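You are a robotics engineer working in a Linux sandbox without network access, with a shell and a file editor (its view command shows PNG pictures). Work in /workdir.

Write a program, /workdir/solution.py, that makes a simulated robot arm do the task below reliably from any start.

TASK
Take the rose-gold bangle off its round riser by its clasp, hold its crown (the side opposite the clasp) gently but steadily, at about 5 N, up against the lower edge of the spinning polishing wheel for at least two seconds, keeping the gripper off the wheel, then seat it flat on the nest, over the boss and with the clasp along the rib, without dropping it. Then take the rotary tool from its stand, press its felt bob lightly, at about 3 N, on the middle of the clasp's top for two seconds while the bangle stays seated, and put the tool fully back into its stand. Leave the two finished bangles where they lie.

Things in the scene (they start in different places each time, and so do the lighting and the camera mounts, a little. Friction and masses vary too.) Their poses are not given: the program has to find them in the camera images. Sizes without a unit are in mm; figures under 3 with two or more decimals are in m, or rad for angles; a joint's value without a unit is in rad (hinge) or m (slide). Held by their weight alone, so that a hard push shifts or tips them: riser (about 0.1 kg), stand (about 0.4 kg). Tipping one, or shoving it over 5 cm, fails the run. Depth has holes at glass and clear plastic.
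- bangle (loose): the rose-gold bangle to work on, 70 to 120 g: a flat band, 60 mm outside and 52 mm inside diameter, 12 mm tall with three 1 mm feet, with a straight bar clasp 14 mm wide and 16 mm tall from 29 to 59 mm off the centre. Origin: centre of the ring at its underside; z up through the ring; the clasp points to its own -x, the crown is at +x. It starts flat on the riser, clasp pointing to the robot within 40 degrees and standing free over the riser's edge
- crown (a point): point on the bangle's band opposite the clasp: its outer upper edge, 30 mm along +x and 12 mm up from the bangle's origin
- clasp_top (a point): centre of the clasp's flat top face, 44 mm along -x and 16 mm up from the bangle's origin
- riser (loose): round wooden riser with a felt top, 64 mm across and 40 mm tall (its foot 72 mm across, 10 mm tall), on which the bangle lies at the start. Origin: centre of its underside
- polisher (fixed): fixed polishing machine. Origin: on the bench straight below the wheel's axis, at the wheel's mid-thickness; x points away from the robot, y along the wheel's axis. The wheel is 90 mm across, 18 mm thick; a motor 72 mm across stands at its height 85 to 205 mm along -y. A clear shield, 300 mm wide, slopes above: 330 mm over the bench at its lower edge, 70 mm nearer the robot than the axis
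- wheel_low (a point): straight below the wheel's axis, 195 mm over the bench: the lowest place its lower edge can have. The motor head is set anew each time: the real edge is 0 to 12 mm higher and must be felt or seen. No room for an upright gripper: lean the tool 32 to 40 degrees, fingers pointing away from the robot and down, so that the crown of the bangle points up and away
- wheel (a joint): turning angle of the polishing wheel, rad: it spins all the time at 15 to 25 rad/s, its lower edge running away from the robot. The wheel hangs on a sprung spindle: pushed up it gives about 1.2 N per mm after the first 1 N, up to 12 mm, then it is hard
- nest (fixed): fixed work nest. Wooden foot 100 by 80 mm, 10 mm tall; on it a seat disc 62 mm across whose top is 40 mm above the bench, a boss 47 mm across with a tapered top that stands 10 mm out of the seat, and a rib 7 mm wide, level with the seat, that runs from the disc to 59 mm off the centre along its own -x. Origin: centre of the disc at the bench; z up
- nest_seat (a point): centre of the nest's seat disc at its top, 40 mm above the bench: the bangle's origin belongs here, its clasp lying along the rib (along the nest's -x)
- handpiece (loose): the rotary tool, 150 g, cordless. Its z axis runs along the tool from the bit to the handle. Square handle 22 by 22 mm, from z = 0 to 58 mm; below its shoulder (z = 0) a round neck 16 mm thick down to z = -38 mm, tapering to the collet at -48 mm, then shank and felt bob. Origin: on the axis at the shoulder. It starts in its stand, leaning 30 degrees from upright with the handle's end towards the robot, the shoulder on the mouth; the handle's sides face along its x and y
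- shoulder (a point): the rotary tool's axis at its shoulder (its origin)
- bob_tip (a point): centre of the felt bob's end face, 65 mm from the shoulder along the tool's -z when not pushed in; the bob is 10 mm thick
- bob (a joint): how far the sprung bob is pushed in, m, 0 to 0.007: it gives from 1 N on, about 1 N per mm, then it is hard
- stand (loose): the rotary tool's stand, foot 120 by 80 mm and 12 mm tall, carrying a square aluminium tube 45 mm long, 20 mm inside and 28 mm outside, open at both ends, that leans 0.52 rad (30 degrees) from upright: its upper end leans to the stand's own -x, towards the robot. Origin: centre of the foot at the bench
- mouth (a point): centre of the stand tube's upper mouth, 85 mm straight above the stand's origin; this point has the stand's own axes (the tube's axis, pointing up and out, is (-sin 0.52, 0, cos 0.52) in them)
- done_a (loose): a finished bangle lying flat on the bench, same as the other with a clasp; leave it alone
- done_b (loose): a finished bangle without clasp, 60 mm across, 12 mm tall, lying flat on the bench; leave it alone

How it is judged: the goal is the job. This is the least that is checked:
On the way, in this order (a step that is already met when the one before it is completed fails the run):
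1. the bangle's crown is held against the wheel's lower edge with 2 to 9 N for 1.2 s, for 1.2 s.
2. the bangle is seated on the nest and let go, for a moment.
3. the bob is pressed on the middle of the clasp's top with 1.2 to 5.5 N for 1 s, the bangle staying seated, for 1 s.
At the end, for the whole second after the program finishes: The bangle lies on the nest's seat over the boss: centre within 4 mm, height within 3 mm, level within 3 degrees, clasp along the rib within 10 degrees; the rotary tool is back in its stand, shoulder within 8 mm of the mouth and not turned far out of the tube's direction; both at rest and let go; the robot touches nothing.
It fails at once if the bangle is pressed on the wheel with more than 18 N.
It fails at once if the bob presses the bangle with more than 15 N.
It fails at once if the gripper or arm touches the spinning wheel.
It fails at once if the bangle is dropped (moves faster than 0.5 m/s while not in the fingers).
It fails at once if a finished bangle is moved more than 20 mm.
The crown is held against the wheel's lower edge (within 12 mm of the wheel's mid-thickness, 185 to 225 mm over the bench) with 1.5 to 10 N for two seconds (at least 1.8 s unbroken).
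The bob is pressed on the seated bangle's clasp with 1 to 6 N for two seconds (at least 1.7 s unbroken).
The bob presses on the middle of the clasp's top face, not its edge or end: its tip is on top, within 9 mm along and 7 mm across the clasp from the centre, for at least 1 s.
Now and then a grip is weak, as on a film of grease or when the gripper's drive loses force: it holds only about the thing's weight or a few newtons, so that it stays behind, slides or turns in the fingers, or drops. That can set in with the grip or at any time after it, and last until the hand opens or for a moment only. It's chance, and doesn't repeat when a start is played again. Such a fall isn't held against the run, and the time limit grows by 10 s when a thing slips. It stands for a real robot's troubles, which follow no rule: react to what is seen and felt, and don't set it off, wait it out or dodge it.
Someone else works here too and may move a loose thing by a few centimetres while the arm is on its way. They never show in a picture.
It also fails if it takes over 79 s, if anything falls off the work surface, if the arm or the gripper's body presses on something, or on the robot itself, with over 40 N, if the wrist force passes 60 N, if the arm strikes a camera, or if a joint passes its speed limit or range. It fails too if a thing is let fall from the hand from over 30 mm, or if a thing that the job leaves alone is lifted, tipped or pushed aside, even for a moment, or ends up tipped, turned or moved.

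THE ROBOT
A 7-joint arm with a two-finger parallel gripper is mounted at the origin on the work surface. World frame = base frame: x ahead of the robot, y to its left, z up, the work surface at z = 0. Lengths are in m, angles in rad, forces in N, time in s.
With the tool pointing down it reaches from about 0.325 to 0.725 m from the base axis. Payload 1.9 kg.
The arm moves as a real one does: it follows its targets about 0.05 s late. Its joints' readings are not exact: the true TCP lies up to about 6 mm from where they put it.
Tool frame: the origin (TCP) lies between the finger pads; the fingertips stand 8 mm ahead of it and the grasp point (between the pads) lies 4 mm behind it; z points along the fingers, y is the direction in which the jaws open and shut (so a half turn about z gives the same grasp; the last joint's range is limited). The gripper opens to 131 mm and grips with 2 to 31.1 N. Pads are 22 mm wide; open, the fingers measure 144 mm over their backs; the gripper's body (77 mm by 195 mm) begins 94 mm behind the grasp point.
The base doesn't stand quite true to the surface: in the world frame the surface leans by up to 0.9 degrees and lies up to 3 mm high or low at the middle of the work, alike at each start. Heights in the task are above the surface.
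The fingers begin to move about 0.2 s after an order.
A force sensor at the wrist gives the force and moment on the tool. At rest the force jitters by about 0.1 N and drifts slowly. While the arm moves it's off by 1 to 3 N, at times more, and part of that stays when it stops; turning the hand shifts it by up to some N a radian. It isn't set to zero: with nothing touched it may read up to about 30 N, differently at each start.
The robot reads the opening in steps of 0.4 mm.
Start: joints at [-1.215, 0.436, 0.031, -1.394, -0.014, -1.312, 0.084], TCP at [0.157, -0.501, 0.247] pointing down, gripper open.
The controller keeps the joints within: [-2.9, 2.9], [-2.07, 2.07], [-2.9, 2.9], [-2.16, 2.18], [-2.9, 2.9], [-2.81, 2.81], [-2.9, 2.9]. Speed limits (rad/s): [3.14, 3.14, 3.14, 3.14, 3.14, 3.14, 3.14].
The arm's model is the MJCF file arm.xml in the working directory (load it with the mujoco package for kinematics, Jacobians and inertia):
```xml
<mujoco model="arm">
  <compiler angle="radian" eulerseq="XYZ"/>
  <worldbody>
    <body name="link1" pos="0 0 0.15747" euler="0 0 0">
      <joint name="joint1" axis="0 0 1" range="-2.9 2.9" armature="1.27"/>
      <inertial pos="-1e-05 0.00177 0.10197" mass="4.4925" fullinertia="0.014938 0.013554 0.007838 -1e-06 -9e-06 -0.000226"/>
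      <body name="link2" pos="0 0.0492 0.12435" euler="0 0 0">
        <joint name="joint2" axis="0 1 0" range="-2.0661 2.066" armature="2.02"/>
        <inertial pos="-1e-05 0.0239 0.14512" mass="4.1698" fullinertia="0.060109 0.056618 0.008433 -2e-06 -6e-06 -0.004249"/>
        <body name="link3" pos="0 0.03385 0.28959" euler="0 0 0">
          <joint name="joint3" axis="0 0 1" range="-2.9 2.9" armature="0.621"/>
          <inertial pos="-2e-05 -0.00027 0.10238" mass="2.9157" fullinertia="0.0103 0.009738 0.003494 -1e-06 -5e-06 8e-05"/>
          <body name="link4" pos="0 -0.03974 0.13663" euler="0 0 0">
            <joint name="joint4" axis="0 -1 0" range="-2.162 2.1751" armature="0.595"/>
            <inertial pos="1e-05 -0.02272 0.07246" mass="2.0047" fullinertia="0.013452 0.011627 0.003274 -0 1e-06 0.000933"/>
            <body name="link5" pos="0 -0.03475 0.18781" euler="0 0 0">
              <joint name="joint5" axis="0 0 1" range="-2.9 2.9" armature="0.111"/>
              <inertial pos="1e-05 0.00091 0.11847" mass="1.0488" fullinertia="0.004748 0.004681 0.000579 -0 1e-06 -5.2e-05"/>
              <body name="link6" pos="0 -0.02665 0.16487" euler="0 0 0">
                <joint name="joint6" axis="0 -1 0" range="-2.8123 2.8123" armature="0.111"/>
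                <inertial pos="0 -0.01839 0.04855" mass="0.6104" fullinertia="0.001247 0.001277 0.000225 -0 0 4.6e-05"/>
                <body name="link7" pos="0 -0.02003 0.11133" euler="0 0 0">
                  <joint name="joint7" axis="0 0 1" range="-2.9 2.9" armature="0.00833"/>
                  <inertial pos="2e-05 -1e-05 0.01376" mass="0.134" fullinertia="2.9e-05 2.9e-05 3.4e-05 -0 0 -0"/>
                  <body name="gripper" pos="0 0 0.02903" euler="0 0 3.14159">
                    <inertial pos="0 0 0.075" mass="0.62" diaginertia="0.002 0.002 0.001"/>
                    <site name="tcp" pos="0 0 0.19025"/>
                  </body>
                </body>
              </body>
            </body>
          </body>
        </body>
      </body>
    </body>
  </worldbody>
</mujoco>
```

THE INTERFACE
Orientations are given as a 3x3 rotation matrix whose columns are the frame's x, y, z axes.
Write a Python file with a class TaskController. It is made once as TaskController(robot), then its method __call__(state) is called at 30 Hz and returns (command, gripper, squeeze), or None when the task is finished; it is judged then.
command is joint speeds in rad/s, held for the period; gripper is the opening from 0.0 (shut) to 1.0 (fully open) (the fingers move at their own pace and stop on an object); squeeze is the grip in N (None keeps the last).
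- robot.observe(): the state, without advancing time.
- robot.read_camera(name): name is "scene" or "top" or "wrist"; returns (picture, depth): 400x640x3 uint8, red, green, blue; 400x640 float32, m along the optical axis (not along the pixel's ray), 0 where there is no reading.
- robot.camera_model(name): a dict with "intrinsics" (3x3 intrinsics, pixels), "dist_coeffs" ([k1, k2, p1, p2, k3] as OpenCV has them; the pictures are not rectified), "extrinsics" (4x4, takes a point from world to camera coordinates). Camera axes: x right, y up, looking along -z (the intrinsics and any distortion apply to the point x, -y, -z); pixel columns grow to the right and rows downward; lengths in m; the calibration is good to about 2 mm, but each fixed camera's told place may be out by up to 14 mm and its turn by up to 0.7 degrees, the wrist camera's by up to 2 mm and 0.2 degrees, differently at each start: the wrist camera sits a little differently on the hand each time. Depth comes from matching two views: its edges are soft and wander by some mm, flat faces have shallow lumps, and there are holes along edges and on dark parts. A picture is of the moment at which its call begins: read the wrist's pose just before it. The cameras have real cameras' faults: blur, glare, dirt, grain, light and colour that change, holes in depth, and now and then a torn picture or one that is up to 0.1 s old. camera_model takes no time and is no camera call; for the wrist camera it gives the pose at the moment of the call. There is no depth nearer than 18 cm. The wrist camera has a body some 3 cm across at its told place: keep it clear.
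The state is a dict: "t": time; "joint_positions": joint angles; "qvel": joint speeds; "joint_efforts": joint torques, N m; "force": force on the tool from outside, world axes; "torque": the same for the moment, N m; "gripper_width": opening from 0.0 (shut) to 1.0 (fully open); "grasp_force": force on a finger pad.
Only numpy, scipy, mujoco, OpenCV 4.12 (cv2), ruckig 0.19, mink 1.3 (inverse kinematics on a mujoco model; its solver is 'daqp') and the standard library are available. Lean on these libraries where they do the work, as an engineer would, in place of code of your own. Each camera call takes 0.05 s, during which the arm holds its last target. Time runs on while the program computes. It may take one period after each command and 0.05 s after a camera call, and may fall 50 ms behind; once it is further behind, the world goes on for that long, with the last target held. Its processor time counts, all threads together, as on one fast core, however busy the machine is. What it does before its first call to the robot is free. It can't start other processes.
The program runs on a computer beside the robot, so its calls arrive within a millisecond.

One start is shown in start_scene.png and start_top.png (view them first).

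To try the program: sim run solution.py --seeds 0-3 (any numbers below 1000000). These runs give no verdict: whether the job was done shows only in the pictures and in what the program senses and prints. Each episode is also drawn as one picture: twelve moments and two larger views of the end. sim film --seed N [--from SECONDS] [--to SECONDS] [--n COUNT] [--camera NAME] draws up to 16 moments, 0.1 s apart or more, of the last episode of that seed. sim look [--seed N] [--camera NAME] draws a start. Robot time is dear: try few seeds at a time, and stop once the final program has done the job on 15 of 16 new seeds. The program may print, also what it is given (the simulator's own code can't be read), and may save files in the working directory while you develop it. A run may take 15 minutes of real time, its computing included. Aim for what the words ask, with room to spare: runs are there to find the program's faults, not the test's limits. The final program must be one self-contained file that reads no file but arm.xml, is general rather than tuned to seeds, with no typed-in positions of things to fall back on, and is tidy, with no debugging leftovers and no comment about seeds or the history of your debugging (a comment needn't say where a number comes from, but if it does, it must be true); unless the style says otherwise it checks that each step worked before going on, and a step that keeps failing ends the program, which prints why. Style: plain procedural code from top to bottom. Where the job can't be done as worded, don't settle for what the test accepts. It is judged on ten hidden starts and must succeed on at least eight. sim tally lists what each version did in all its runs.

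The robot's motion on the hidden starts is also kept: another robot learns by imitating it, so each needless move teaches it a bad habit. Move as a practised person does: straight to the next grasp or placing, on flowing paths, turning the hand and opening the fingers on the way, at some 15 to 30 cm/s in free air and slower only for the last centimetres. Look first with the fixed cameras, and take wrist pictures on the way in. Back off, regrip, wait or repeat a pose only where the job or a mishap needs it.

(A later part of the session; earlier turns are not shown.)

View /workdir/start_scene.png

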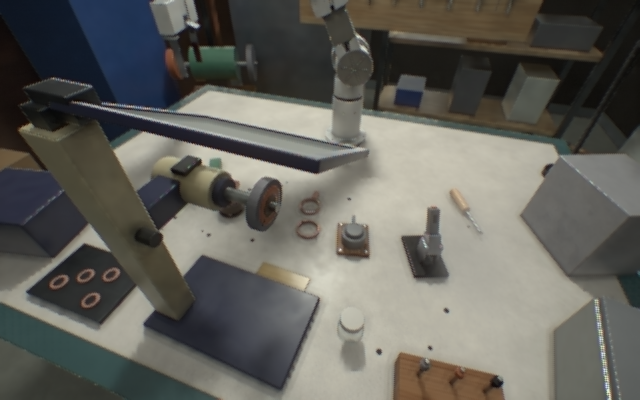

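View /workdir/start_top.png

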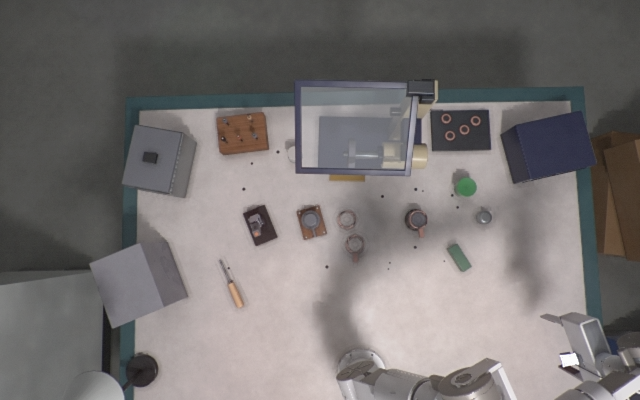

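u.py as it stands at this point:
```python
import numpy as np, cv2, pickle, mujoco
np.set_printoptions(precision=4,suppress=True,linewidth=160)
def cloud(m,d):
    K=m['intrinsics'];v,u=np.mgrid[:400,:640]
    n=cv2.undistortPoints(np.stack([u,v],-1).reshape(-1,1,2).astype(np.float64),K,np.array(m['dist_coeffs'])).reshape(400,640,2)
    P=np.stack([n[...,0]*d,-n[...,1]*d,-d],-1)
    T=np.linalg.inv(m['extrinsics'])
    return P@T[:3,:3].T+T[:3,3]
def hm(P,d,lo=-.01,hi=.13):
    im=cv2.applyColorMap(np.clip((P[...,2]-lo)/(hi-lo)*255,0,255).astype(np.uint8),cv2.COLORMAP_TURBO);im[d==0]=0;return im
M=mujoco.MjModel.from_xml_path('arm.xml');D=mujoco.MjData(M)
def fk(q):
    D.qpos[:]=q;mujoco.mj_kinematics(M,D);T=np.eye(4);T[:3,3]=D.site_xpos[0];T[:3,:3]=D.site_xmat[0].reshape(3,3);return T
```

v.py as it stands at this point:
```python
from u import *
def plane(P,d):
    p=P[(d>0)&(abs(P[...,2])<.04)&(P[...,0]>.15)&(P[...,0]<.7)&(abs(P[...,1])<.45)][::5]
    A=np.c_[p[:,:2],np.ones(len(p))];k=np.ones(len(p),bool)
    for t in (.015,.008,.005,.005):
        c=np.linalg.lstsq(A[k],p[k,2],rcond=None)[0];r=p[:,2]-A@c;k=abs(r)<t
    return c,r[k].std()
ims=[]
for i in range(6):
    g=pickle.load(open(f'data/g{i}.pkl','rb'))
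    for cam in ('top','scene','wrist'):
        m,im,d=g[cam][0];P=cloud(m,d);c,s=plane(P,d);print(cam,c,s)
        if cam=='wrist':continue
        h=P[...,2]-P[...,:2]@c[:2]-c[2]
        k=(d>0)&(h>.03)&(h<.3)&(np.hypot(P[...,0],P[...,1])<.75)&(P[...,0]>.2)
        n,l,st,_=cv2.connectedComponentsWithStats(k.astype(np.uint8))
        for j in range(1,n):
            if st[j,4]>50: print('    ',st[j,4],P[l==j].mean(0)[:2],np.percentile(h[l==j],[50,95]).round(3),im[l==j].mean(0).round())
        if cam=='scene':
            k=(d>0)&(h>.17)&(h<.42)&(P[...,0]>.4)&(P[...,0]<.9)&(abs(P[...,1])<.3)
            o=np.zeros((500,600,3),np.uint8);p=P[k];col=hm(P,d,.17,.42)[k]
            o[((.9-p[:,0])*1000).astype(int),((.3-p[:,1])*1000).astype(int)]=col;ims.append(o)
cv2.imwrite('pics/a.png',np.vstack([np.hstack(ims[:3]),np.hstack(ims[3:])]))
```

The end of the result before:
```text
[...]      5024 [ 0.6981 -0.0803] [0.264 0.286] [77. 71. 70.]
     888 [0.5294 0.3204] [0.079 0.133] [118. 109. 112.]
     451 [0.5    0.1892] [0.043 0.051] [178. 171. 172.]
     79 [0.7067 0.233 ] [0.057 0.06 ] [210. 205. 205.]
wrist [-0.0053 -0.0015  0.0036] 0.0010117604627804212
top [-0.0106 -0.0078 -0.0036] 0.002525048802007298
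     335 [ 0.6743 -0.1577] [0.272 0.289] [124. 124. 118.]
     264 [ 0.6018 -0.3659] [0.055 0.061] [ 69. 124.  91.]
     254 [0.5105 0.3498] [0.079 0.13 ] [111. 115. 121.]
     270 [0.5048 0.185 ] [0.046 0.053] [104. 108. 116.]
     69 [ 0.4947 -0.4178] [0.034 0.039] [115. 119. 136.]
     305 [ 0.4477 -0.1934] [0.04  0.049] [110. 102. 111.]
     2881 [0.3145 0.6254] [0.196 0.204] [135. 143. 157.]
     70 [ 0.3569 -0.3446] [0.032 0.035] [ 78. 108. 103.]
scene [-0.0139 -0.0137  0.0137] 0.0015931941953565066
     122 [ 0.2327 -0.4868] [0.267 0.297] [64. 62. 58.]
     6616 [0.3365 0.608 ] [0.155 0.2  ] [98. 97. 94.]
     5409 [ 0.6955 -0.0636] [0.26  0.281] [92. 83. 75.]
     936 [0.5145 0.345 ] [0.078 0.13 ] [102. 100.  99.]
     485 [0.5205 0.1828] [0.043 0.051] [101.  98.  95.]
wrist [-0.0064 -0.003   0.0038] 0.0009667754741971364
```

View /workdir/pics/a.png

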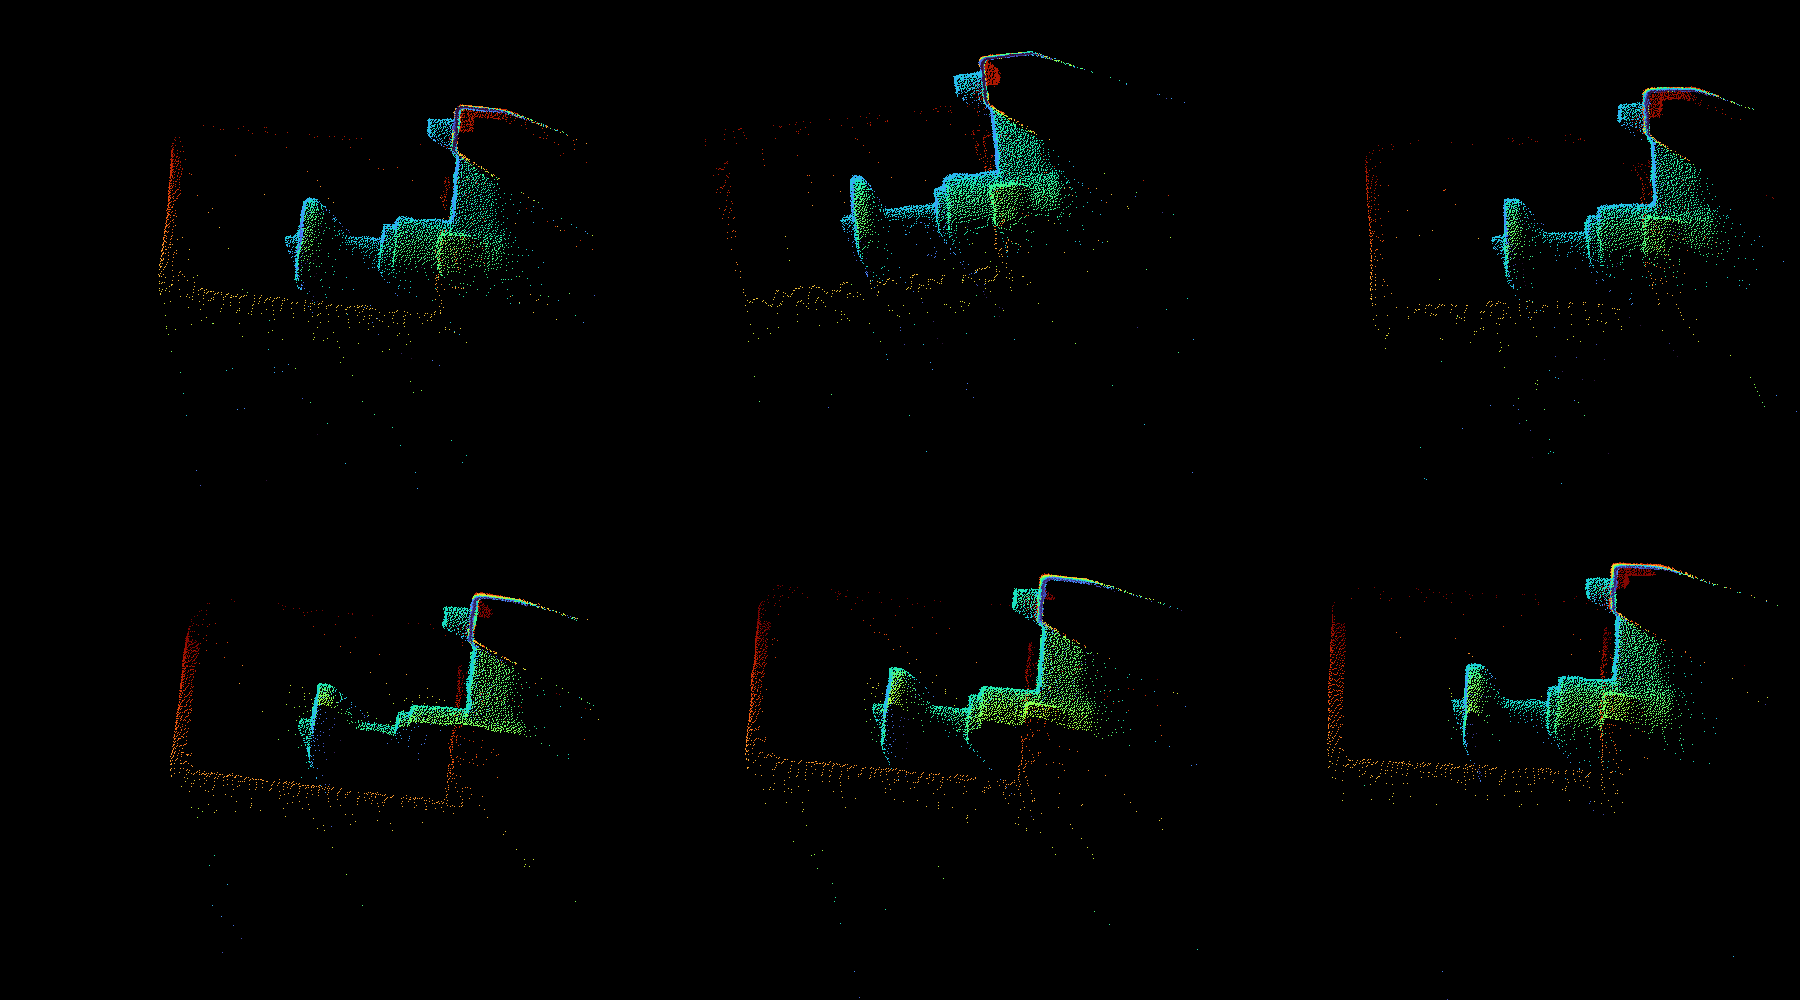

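```bash
cd /workdir; cat > survey.py <<'E'
import numpy as np, cv2, pickle, os, mujoco, mink, ruckig
from types import SimpleNamespace as NS
from scipy.spatial.transform import Rotation as Rot
DT=1/30
def rot(X): return Rot.from_euler('ZY',[X[3],-X[4]]).as_matrix()@np.diag([1.,-1,-1])
def cloud(m,d):
    K=m['intrinsics'];v,u=np.mgrid[:400,:640]
    P=np.stack([(u-K[0,2])/K[0,0]*d,-(v-K[1,2])/K[1,1]*d,-d],-1)
    T=np.linalg.inv(m['extrinsics'])
    return P@T[:3,:3].T+T[:3,3]
class TaskController:
    def __init__(s,robot):
        s.r=robot
        s.M=mujoco.MjModel.from_xml_path('arm.xml');s.c=mink.Configuration(s.M)
        s.task=mink.FrameTask('tcp','site',1.,.3);s.post=mink.PostureTask(s.M,np.array([0,0,.01,0,0,0,0]))
        s.post.set_target(np.zeros(7));s.lim=[mink.ConfigurationLimit(s.M)]
        s.g=s.job();s.log=[];s.pics=[];s.w=1.
    def __call__(s,st):
        s.st=st
        o=next(s.g,None)
        if o is None:
            pickle.dump((s.log,s.pics),open(f'data/s{int(abs(s.log[0][0]["force"][0])*1000)}.pkl','wb'))
        return o
    def step(s,X):
        q=s.c.q.copy()
        s.task.set_target(mink.SE3.from_rotation_and_translation(mink.SO3.from_matrix(rot(X)),X[:3]))
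        for i in range(2):
            s.c.integrate_inplace(mink.solve_ik(s.c,[s.task,s.post],DT,'daqp',damping=1e-5,limits=s.lim),DT)
        s.X=X;s.log.append((s.st,q,X))
        return (s.c.q-q)/DT,s.w,20
    def go(s,X,v=.25,name=None,moving=False):
        X=np.array(X,float);a=s.X.copy();L=max(np.linalg.norm(X[:3]-a[:3]),.22*abs(X[3:]-a[3:]).max())
        i=ruckig.InputParameter(1);i.target_position=[L];i.max_velocity=[v];i.max_acceleration=[.7];i.max_jerk=[4.]
        tr=ruckig.Trajectory(1);ruckig.Ruckig(1).calculate(i,tr)
        for n,t in enumerate(np.arange(DT,tr.duration+DT,DT)):
            yield s.step(a+(X-a)*tr.at_time(min(t,tr.duration))[0][0]/L)
            if moving and n%8==7: s.pic('moving')
        if name:
            for k in range(9): yield s.step(X)
            s.pic(name)
    def pic(s,name):
        st=s.r.observe();m=s.r.camera_model('wrist');s.pics.append((name,st,m)+tuple(s.r.read_camera('wrist')))
    def job(s):
        s.c.update(s.st['joint_positions']);T=s.c.get_transform_frame_to_world('tcp','site').as_matrix()
        s.X=np.r_[T[:3,3],np.arctan2(T[1,0],T[0,0]),0]
        for c in ('scene','top'):
            m=s.r.camera_model(c);im,d=s.r.read_camera(c);s.pics.append((c,s.st,m,im,d))
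        P=cloud(m,d);h=P[...,2]-np.median(P[200:300,200:450,2])
        def near(x,y):
            k=(d>0)&(h>.03)&(np.hypot(P[...,0]-x,P[...,1]-y)<.09);return P[k].mean(0)[:2]
        b=near(.46,-.18);n=near(.49,.18);t=near(.51,.335);print(b,n,t)
        yield s.step(s.X)
        s.w=.4
        y=-.2;e=np.array([np.cos(y),np.sin(y)])
        yield from s.go([*(b-.04*e),.16,y,0],name='b16',moving=True)
        yield from s.go([*(b-.04*e),.11,y,0],name='b11')
        yield from s.go([*(b-.04*e),.08,y,0],name='b8')
        yield from s.go([.47,-.05,.14,0,.5],name='w1')
        yield from s.go([.53,0,.13,0,.66],name='w2')
        yield from s.go([*(n-[.045,0]),.14,0,0],name='n14')
        yield from s.go([*(n-[.045,0]),.085,0,0],name='n8')
        y=.4;e=np.array([np.cos(y),np.sin(y)])
        yield from s.go([*(n-[.045,0]),.2,y,0],name='n20')
        yield from s.go([*(t-.07*e),.21,y,.52],name='t21')
        yield from s.go([*(t-.04*e),.165,y,.52],name='t16')
        yield from s.go([*(t-.04*e),.18,y,0.1],name='tu')
E
sim run survey.py --seeds 0-2; ls data
```

```text
seed 0: ran (17.38 s)
  peaks (forces smoothed over 0.04 s; joint_speed as a share of its limit): {'wrist_N': 3.81, 'joint_speed': 0.93}
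  printed:
    [ 0.49488438 -0.17973214] [0.46224141 0.18059905] [0.51481016 0.32609797]
seed 1: ran (17.32 s)
  peaks (forces smoothed over 0.04 s; joint_speed as a share of its limit): {'wrist_N': 4.11, 'joint_speed': 0.99}
  printed:
    [ 0.44557715 -0.14199746] [0.48818302 0.17716441] [0.49312089 0.34249822]
seed 2: ran (17.32 s)
  peaks (forces smoothed over 0.04 s; joint_speed as a share of its limit): {'wrist_N': 3.75, 'joint_speed': 1.0}
  printed:
    [ 0.48710319 -0.21025494] [0.50373168 0.16520518] [0.52967323 0.33588479]
seed 0 drawn, picture: /workdir/pics/film_9_0.png
seed 1 drawn, picture: /workdir/pics/film_9_1.png
seed 2 drawn, picture: /workdir/pics/film_9_2.png
3 run
g0.pkl
g1.pkl
g2.pkl
g3.pkl
g4.pkl
g5.pkl
s1036.pkl
s270.pkl
s3612.pkl
```

```bash
cd /workdir; cat > v.py <<'E'
from u import *
import sys
for f in ['s270','s1036']:
  log,pics=pickle.load(open(f'data/{f}.pkl','rb'))
  t=[]
  for name,st,m,im,d in pics:
    if name in('scene','top','moving','n20','b16'):continue
    P=cloud(m,d);s=np.s_[60:330,190:500] if name[0]!='w' else np.s_[0:270,190:500]
    g=(255*(im[...,::-1]/255.)**.6).astype(np.uint8)
    t.append(np.hstack([cv2.resize(x[s],None,fx=1.6,fy=1.6,interpolation=cv2.INTER_CUBIC) for x in (g,hm(P,d,0,{'b':.07,'n':.07,'w':.35,'t':.15}[name[0]]))]))
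  t.append(t[0]*0)
  cv2.imwrite(f'pics/{f}.png',np.vstack([np.hstack(t[i:i+2]) for i in range(0,10,2)]))
for st,q,X in log[::6]: print(round(st['t'],2),X.round(3),st['joint_positions'].round(2),(st['joint_positions']-q).round(3),st['force'].round(1),st['torque'].round(2),round(st['gripper_width'],2))
E
python v.py
```

View /workdir/pics/s270.png

View /workdir/pics/film_9_2.png

```text
0.0 [ 0.158 -0.501  0.246 -1.267  0.   ] [-1.22  0.44  0.03 -1.39 -0.01 -1.31  0.08] [0. 0. 0. 0. 0. 0. 0.] [ 1.  -6.6 -3. ] [ 0.02 -0.02  0.02] 1.0
0.3 [ 0.161 -0.496  0.245 -1.254  0.   ] [-1.19  0.44 -0.   -1.39 -0.   -1.31  0.07] [-0.003  0.002 -0.001  0.006 -0.001 -0.002  0.001] [ 0.8 -7.  -2.6] [-0.02  0.01  0.01] 1.0
0.55 [ 0.177 -0.472  0.24  -1.184  0.   ] [-1.16  0.42 -0.   -1.44 -0.   -1.29  0.06] [-0.015  0.011 -0.003  0.02  -0.003 -0.007  0.005] [-0.1 -5.9 -2.1] [-0.08  0.13  0.01] 0.72
0.8 [ 0.204 -0.433  0.23  -1.069  0.   ] [-1.07  0.36  0.   -1.54  0.   -1.24  0.03] [-0.009  0.003  0.002  0.014  0.002 -0.01   0.004] [ 3.8 -3.9 -1.9] [ 0.26 -0.22 -0.01] 0.41
1.0 [ 0.232 -0.392  0.221 -0.951  0.   ] [-0.99  0.32 -0.   -1.63 -0.   -1.19  0.  ] [-0.022  0.008 -0.001  0.02  -0.002 -0.009  0.004] [ 2.  -6.7 -1.4] [ 0.02 -0.02 -0.01] 0.4
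1.25 [ 0.259 -0.351  0.211 -0.833  0.   ] [-0.89  0.29 -0.   -1.71 -0.   -1.15 -0.01] [-0.025  0.006 -0.003  0.017 -0.002 -0.009  0.002] [ 2.8 -5.  -2.7] [ 0.07 -0.09  0.  ] 0.4
1.5 [ 0.287 -0.311  0.202 -0.714  0.   ] [-0.79  0.26 -0.01 -1.77 -0.01 -1.11 -0.02] [-0.031  0.004 -0.007  0.015 -0.007 -0.007  0.001] [-1.8 -8.9 -3.4] [-0.22  0.3  -0.02] 0.4
1.75 [ 0.314 -0.27   0.192 -0.596  0.   ] [-0.65  0.25  0.   -1.82  0.   -1.07 -0.02] [-0.015 -0.001  0.002  0.007  0.001 -0.005  0.   ] [ 4.  -1.6 -3.3] [ 0.3  -0.17 -0.03] 0.4
1.95 [ 0.342 -0.23   0.182 -0.478  0.   ] [-0.55  0.25 -0.   -1.85 -0.   -1.04 -0.02] [-0.029 -0.004 -0.003  0.007 -0.003 -0.006 -0.001] [ 3.4 -4.2 -3.9] [ 0.    0.06 -0.03] 0.4
2.2 [ 0.369 -0.189  0.173 -0.36   0.   ] [-0.43  0.26 -0.   -1.86 -0.   -1.01 -0.02] [-0.028 -0.007 -0.003  0.003 -0.003 -0.005 -0.   ] [ 4.7 -1.5 -5.2] [ 0.13 -0.08 -0.02] 0.4
2.45 [ 0.394 -0.152  0.164 -0.253  0.   ] [-0.32  0.29 -0.01 -1.86 -0.01 -0.99 -0.02] [-0.027 -0.009 -0.008 -0.002 -0.007 -0.005  0.001] [-0.6 -9.5 -1.8] [-0.28  0.2  -0.03] 0.4
2.7 [ 0.405 -0.135  0.16  -0.204  0.   ] [-0.24  0.31 -0.   -1.84 -0.   -0.98 -0.03] [-0.004 -0.001 -0.001 -0.    -0.002  0.     0.   ] [ 2.8 -2.9 -3. ] [ 0.13 -0.03 -0.03] 0.4
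2.9 [ 0.406 -0.134  0.16  -0.2    0.   ] [-0.23  0.32 -0.   -1.84 -0.   -0.98 -0.03] [-0.001 -0.    -0.002  0.    -0.003  0.     0.   ] [ 1.6 -4.3 -3.1] [-0.01  0.04 -0.07] 0.4
3.1 [ 0.406 -0.134  0.16  -0.2    0.   ] [-0.23  0.32 -0.   -1.84 -0.   -0.98 -0.03] [-0.001 -0.    -0.002  0.    -0.003  0.     0.   ] [ 1.8 -4.3 -2.9] [ 0.    0.03 -0.05] 0.4
3.35 [ 0.406 -0.134  0.158 -0.2    0.   ] [-0.23  0.32 -0.   -1.84 -0.   -0.98 -0.03] [-0.    -0.001 -0.002  0.001 -0.002 -0.002  0.   ] [ 1.6 -4.6 -2.9] [ 0.02  0.04 -0.04] 0.4
3.55 [ 0.406 -0.134  0.14  -0.2    0.   ] [-0.23  0.33 -0.   -1.86 -0.   -0.95 -0.03] [ 0.    -0.008 -0.001  0.008 -0.002 -0.014 -0.   ] [ 1.6 -3.8 -3.3] [ 0.03  0.04 -0.05] 0.4
3.75 [ 0.406 -0.134  0.116 -0.2    0.   ] [-0.23  0.37 -0.   -1.89 -0.   -0.88 -0.03] [ 0.    -0.006 -0.001  0.006 -0.002 -0.013  0.   ] [ 3.8 -3.9 -3.3] [ 0.01  0.02 -0.04] 0.4
3.95 [ 0.406 -0.134  0.11  -0.2    0.   ] [-0.23  0.39 -0.   -1.91 -0.   -0.84 -0.03] [ 0.     0.001 -0.001  0.    -0.002 -0.001 -0.   ] [ 1.7 -4.4 -3.8] [ 0.01  0.02 -0.03] 0.4
4.15 [ 0.406 -0.134  0.11  -0.2    0.   ] [-0.23  0.39 -0.   -1.91 -0.   -0.84 -0.03] [ 0.     0.001 -0.001  0.001 -0.002  0.     0.   ] [ 2.2 -4.3 -2.9] [ 0.    0.03 -0.04] 0.4
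4.4 [ 0.406 -0.134  0.11  -0.2    0.   ] [-0.23  0.39 -0.   -1.91 -0.   -0.84 -0.03] [ 0.     0.    -0.001  0.    -0.002  0.     0.   ] [ 1.9 -4.1 -2.9] [ 0.02  0.03 -0.06] 0.4
4.6 [ 0.406 -0.134  0.099 -0.2    0.   ] [-0.23  0.4  -0.   -1.91 -0.   -0.83 -0.03] [ 0.    -0.008 -0.001  0.004 -0.002 -0.008 -0.   ] [ 2.9 -4.6 -1.7] [ 0.01  0.03 -0.05] 0.4
4.8 [ 0.406 -0.134  0.082 -0.2    0.   ] [-0.23  0.43 -0.   -1.93 -0.   -0.78 -0.03] [ 0.    -0.005 -0.001  0.003 -0.002 -0.009 -0.   ] [ 2.1 -4.2 -2.6] [-0.    0.03 -0.04] 0.4
5.0 [ 0.406 -0.134  0.08  -0.2    0.   ] [-0.23  0.45 -0.   -1.94 -0.   -0.76 -0.03] [ 0.     0.001 -0.001  0.    -0.002  0.    -0.   ] [ 1.7 -4.6 -2.7] [ 0.02  0.02 -0.07] 0.4
5.2 [ 0.406 -0.134  0.08  -0.2    0.   ] [-0.23  0.45 -0.   -1.94 -0.   -0.76 -0.03] [ 0.     0.001 -0.001  0.    -0.002  0.    -0.   ] [ 2.1 -4.  -2.8] [ 0.01  0.03 -0.04] 0.4
5.45 [ 0.407 -0.133  0.081 -0.197  0.007] [-0.23  0.45 -0.   -1.94 -0.   -0.76 -0.03] [-0.001  0.002 -0.001  0.002 -0.002 -0.002  0.   ] [ 2.  -4.3 -3.1] [ 0.02  0.04 -0.05] 0.4
5.65 [ 0.418 -0.119  0.091 -0.164  0.091] [-0.21  0.42 -0.   -1.97 -0.   -0.71 -0.03] [-0.011  0.017 -0.002  0.016 -0.003 -0.023  0.   ] [ 3.  -4.4 -4.4] [ 0.01  0.08 -0.05] 0.4
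5.85 [ 0.441 -0.089  0.112 -0.092  0.27 ] [-0.15  0.33 -0.   -2.06  0.01 -0.56 -0.03] [-0.017  0.021 -0.002  0.025 -0.005 -0.045  0.003] [ 1.5 -3.8 -2.9] [ 0.02  0.14 -0.05] 0.4
6.05 [ 0.462 -0.061  0.132 -0.026  0.436] [-0.05  0.24 -0.03 -2.16  0.06 -0.36 -0.09] [-0.054 -0.005  0.049  0.    -0.053 -0.034  0.047] [ 1.6 -5.3 -0.6] [ 0.04  0.24 -0.06] 0.4
6.25 [ 0.47  -0.05   0.14  -0.001  0.498] [ 0.11  0.24 -0.18 -2.16  0.26 -0.26 -0.28] [-0.008 -0.006  0.008 -0.002 -0.024 -0.009  0.024] [ 1.  -2.4 -1.1] [ 0.07  0.27 -0.04] 0.4
6.45 [ 0.47 -0.05  0.14  0.    0.5 ] [ 0.12  0.24 -0.19 -2.16  0.29 -0.25 -0.32] [ 0.001 -0.004 -0.001 -0.001 -0.002 -0.001  0.   ] [ 0.8 -3.8 -2.4] [ 0.03  0.31 -0.07] 0.4
6.65 [ 0.47 -0.05  0.14  0.    0.5 ] [ 0.12  0.25 -0.19 -2.16  0.29 -0.25 -0.32] [ 0.    -0.001 -0.001 -0.    -0.002 -0.     0.   ] [ 0.7 -3.7 -2.2] [ 0.04  0.3  -0.07] 0.4
6.9 [ 0.474 -0.047  0.139  0.     0.511] [ 0.12  0.25 -0.19 -2.16  0.3  -0.24 -0.32] [-0.005 -0.003 -0.    -0.    -0.006 -0.006  0.   ] [ 0.5 -4.  -2.4] [ 0.02  0.31 -0.07] 0.4
7.1 [ 0.495 -0.029  0.136  0.     0.567] [ 0.16  0.28 -0.2  -2.16  0.34 -0.18 -0.33] [-0.013 -0.01  -0.002  0.    -0.017 -0.024  0.003] [-0.4 -3.2 -1.5] [ 0.03  0.33 -0.07] 0.4
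7.3 [ 0.521 -0.008  0.132  0.     0.635] [ 0.21  0.32 -0.18 -2.16  0.41 -0.06 -0.35] [-0.005 -0.008 -0.01   0.    -0.015 -0.025  0.004] [ 0.3 -5.3 -3. ] [ 0.05  0.34 -0.05] 0.4
7.5 [ 0.53 -0.    0.13  0.    0.66] [ 0.22  0.35 -0.15 -2.16  0.45  0.02 -0.36] [ 0.001  0.001 -0.003 -0.001 -0.017 -0.004  0.013] [ 0.5 -3.8 -1.3] [ 0.06  0.36 -0.04] 0.4
7.7 [0.53 0.   0.13 0.   0.66] [ 0.22  0.35 -0.15 -2.16  0.5   0.02 -0.41] [ 0.001  0.002 -0.002  0.    -0.003  0.001  0.002] [ 0.4 -4.1 -1.9] [ 0.04  0.38 -0.06] 0.4
7.9 [0.53 0.   0.13 0.   0.66] [ 0.22  0.35 -0.15 -2.16  0.51  0.02 -0.41] [ 0.     0.001 -0.002  0.    -0.002  0.    -0.   ] [ 0.3 -3.8 -1.9] [ 0.04  0.36 -0.06] 0.4
8.15 [0.528 0.005 0.13  0.    0.642] [ 0.24  0.35 -0.16 -2.15  0.47  0.02 -0.37] [-0.025 -0.005  0.018 -0.001  0.046  0.005 -0.053] [ 0.5 -4.4 -1.9] [ 0.03  0.38 -0.06] 0.4
8.35 [0.515 0.031 0.132 0.    0.543] [ 0.38  0.37 -0.25 -2.16 -0.01 -0.04  0.15] [-0.013  0.007 -0.007  0.001  0.139  0.033 -0.173] [-0.8 -3.8 -2.2] [ 0.    0.37 -0.08] 0.4
8.55 [0.493 0.075 0.134 0.    0.381] [ 0.27  0.29 -0.02 -2.15 -0.36 -0.28  0.55] [-0.007 -0.001 -0.022 -0.033 -0.036  0.069 -0.015] [ 0.1 -2.5 -2.5] [ 0.02  0.29 -0.05] 0.4
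8.75 [0.471 0.12  0.137 0.    0.214] [ 0.35  0.32  0.   -1.99 -0.16 -0.57  0.45] [-0.019 -0.015 -0.    -0.036 -0.015  0.059 -0.028] [ 2.3 -3.9 -2.5] [ 0.03  0.19 -0.05] 0.4
8.95 [0.452 0.159 0.139 0.    0.067] [ 0.42  0.38  0.   -1.83 -0.05 -0.81  0.42] [-0.011 -0.015  0.    -0.03  -0.004  0.046 -0.036] [ 0.7 -3.3 -3.5] [ 0.07  0.1  -0.05] 0.4
9.15 [0.444 0.176 0.14  0.    0.004] [ 0.45  0.43  0.   -1.74  0.   -0.95  0.42] [-0.003 -0.004  0.001 -0.01   0.009  0.017 -0.038] [ 2.  -3.1 -2.1] [ 0.02  0.05 -0.04] 0.4
9.35 [0.443 0.177 0.14  0.    0.   ] [ 0.46  0.44 -0.   -1.72  0.01 -0.98  0.42] [-0.     0.    -0.001 -0.001  0.013  0.002 -0.038] [ 1.7 -4.  -2.9] [-0.01  0.04 -0.06] 0.4
9.55 [0.443 0.177 0.14  0.    0.   ] [ 0.46  0.44 -0.   -1.72  0.01 -0.98  0.42] [-0.     0.    -0.001 -0.     0.014  0.001 -0.038] [ 2.2 -3.5 -2.9] [-0.01  0.02 -0.05] 0.4
9.8 [0.443 0.177 0.137 0.    0.   ] [ 0.46  0.44 -0.   -1.72  0.01 -0.98  0.42] [-0.    -0.002 -0.001  0.002  0.014 -0.003 -0.038] [ 1.6 -3.9 -2.4] [-0.01  0.04 -0.04] 0.4
10.0 [0.443 0.177 0.115 0.    0.   ] [ 0.46  0.46 -0.   -1.73  0.01 -0.94  0.42] [ 0.    -0.01  -0.001  0.008  0.014 -0.014 -0.038] [ 2.8 -3.  -2.9] [ 0.    0.05 -0.05] 0.4
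10.2 [0.443 0.177 0.09  0.    0.   ] [ 0.46  0.5  -0.   -1.77  0.01 -0.87  0.42] [ 0.    -0.006 -0.001  0.005  0.014 -0.012 -0.038] [ 2.1 -3.3 -1.7] [ 0.01  0.03 -0.04] 0.4
10.4 [0.443 0.177 0.085 0.    0.   ] [ 0.46  0.52 -0.   -1.78  0.01 -0.84  0.42] [ 0.     0.001 -0.001  0.     0.014 -0.001 -0.038] [ 2.1 -3.5 -3.3] [ 0.    0.02 -0.05] 0.4
10.6 [0.443 0.177 0.085 0.    0.   ] [ 0.46  0.52 -0.   -1.78  0.01 -0.84  0.42] [ 0.     0.001 -0.001  0.001  0.014  0.    -0.038] [ 2.4 -3.7 -3. ] [ 0.02  0.04 -0.04] 0.4
10.85 [0.443 0.177 0.086 0.002 0.   ] [ 0.46  0.52 -0.   -1.78  0.01 -0.84  0.42] [ 0.     0.    -0.001  0.     0.014  0.001 -0.037] [ 1.9 -3.5 -2.9] [-0.01  0.03 -0.04] 0.4
11.05 [0.443 0.177 0.102 0.058 0.   ] [ 0.46  0.51 -0.   -1.77  0.01 -0.86  0.4 ] [ 0.     0.009 -0.001 -0.006  0.014  0.012 -0.023] [ 0.7 -3.7 -2.5] [ 0.01  0.03 -0.06] 0.4
11.25 [0.443 0.177 0.142 0.198 0.   ] [ 0.46  0.46 -0.   -1.74  0.01 -0.94  0.28] [ 0.     0.013 -0.002 -0.013  0.014  0.025 -0.005] [ 3.  -2.7 -2.2] [-0.02  0.03 -0.05] 0.4
11.45 [0.443 0.177 0.183 0.34  0.   ] [ 0.46  0.4  -0.   -1.68  0.01 -1.06  0.13] [ 0.     0.007 -0.002 -0.013  0.014  0.022 -0.009] [ 1.7 -4.  -3.6] [-0.01  0.03 -0.03] 0.4
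11.65 [0.443 0.177 0.199 0.397 0.   ] [ 0.46  0.37 -0.   -1.64  0.01 -1.13  0.04] [ 0.    -0.001 -0.002 -0.004  0.014  0.007 -0.029] [ 1.1 -3.7 -2.4] [-0.02  0.03 -0.05] 0.4
11.85 [0.443 0.177 0.2   0.4   0.   ] [ 0.46  0.37 -0.   -1.63  0.01 -1.14  0.02] [ 0.    -0.002 -0.002 -0.001  0.014  0.    -0.038] [ 1.1 -3.  -2.8] [-0.01  0.05 -0.04] 0.4
12.05 [0.443 0.177 0.2   0.4   0.   ] [ 0.46  0.37 -0.   -1.63  0.01 -1.14  0.02] [ 0.    -0.001 -0.002 -0.001  0.014  0.    -0.038] [ 1.4 -3.  -3.1] [-0.03  0.04 -0.06] 0.4
12.3 [0.443 0.18  0.2   0.4   0.012] [ 0.46  0.37 -0.   -1.63  0.01 -1.14  0.02] [-0.003  0.003 -0.002  0.004  0.014 -0.005 -0.04 ] [ 1.8 -3.  -2.5] [-0.04  0.03 -0.04] 0.4
12.5 [0.44  0.205 0.202 0.4   0.105] [ 0.49  0.34 -0.   -1.67  0.01 -1.07  0.06] [-0.017  0.016 -0.002  0.021  0.018 -0.031 -0.055] [ 0.5 -3.2 -1. ] [-0.05  0.05 -0.06] 0.4
12.7 [0.435 0.252 0.205 0.4   0.281] [ 0.59  0.27 -0.   -1.79 -0.04 -0.87  0.19] [-0.029  0.016 -0.002  0.033  0.035 -0.054 -0.08 ] [ 0.2 -3.6  0.9] [-0.05  0.14 -0.05] 0.4
12.9 [0.431 0.295 0.209 0.4   0.445] [ 0.73  0.21 -0.   -1.94 -0.19 -0.63  0.44] [-0.025  0.003 -0.001  0.027  0.064 -0.046 -0.104] [ 3.2 -2.4 -1.7] [-0.06  0.23 -0.05] 0.4
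13.1 [0.429 0.314 0.21  0.4   0.515] [ 0.81  0.2  -0.   -2.03 -0.4  -0.49  0.7 ] [-0.005 -0.002 -0.001  0.009  0.044 -0.015 -0.074] [-0.5 -1.9 -1.9] [-0.06  0.3  -0.04] 0.4
13.3 [0.429 0.315 0.21  0.4   0.52 ] [ 0.83  0.2  -0.   -2.05 -0.46 -0.46  0.77] [ 0.001 -0.002 -0.002  0.     0.015 -0.001 -0.039] [ 0.5 -2.9 -1.8] [-0.09  0.28 -0.04] 0.4
13.5 [0.429 0.315 0.21  0.4   0.52 ] [ 0.82  0.2  -0.   -2.05 -0.46 -0.46  0.77] [ 0.001 -0.002 -0.002  0.     0.014 -0.001 -0.038] [ 0.1 -3.3 -2. ] [-0.1   0.28 -0.06] 0.4
13.75 [0.43  0.316 0.207 0.4   0.52 ] [ 0.82  0.2  -0.   -2.05 -0.46 -0.46  0.77] [ 0.001 -0.003 -0.001  0.     0.015 -0.002 -0.039] [ 0.5 -3.5 -1.7] [-0.09  0.28 -0.05] 0.4
13.95 [0.442 0.321 0.189 0.4   0.52 ] [ 0.81  0.23 -0.   -2.05 -0.49 -0.43  0.79] [ 0.004 -0.014 -0.001  0.     0.024 -0.013 -0.047] [-0.7 -2.8 -1.9] [-0.09  0.29 -0.05] 0.4
14.15 [0.454 0.326 0.169 0.4   0.52 ] [ 0.79  0.3  -0.   -2.05 -0.55 -0.37  0.84] [ 0.003 -0.008 -0.001 -0.002  0.025 -0.01  -0.048] [ 1.6 -3.3 -1.8] [-0.09  0.29 -0.06] 0.4
14.35 [0.456 0.327 0.165 0.4   0.52 ] [ 0.79  0.33 -0.   -2.04 -0.58 -0.34  0.87] [-0.     0.002 -0.001 -0.     0.014 -0.    -0.039] [ 0.2 -3.5 -2. ] [-0.07  0.27 -0.05] 0.4
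14.55 [0.456 0.327 0.165 0.4   0.52 ] [ 0.79  0.33 -0.   -2.04 -0.58 -0.34  0.87] [-0.     0.    -0.001  0.     0.013  0.    -0.038] [ 0.1 -3.1 -2.2] [-0.07  0.28 -0.06] 0.4
14.8 [0.456 0.327 0.165 0.4   0.517] [ 0.79  0.33 -0.   -2.04 -0.58 -0.34  0.87] [-0.    -0.    -0.001 -0.001  0.01   0.002 -0.035] [ 0.2 -3.3 -2.2] [-0.09  0.29 -0.05] 0.4
15.0 [0.456 0.327 0.168 0.4   0.444] [ 0.78  0.33 -0.   -1.99 -0.45 -0.4   0.74] [ 0.004 -0.008 -0.002 -0.032 -0.047  0.036  0.023] [ 0.6 -4.  -1.7] [-0.08  0.29 -0.05] 0.4
15.2 [0.456 0.327 0.174 0.4   0.275] [ 0.76  0.38 -0.   -1.81 -0.19 -0.64  0.46] [ 0.01  -0.019 -0.001 -0.051 -0.029  0.067  0.008] [ 0.1 -4.  -3.7] [-0.05  0.21 -0.05] 0.4
15.4 [0.456 0.327 0.179 0.4   0.133] [ 0.72  0.46 -0.   -1.59 -0.06 -0.92  0.32] [ 0.006 -0.015 -0.    -0.034 -0.001  0.046 -0.022] [ 1.9 -3.1 -2. ] [-0.03  0.13 -0.05] 0.4
15.6 [0.456 0.327 0.18  0.4   0.1  ] [ 0.71  0.51 -0.   -1.5  -0.02 -1.04  0.29] [ 0.     0.001 -0.    -0.003  0.012  0.007 -0.036] [ 1.1 -3.1 -3. ] [-0.02  0.08 -0.05] 0.4
15.8 [0.456 0.327 0.18  0.4   0.1  ] [ 0.71  0.51 -0.   -1.5  -0.02 -1.04  0.29] [ 0.     0.001 -0.001 -0.001  0.013  0.001 -0.038] [ 1.2 -3.  -3.4] [-0.05  0.11 -0.06] 0.4
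```

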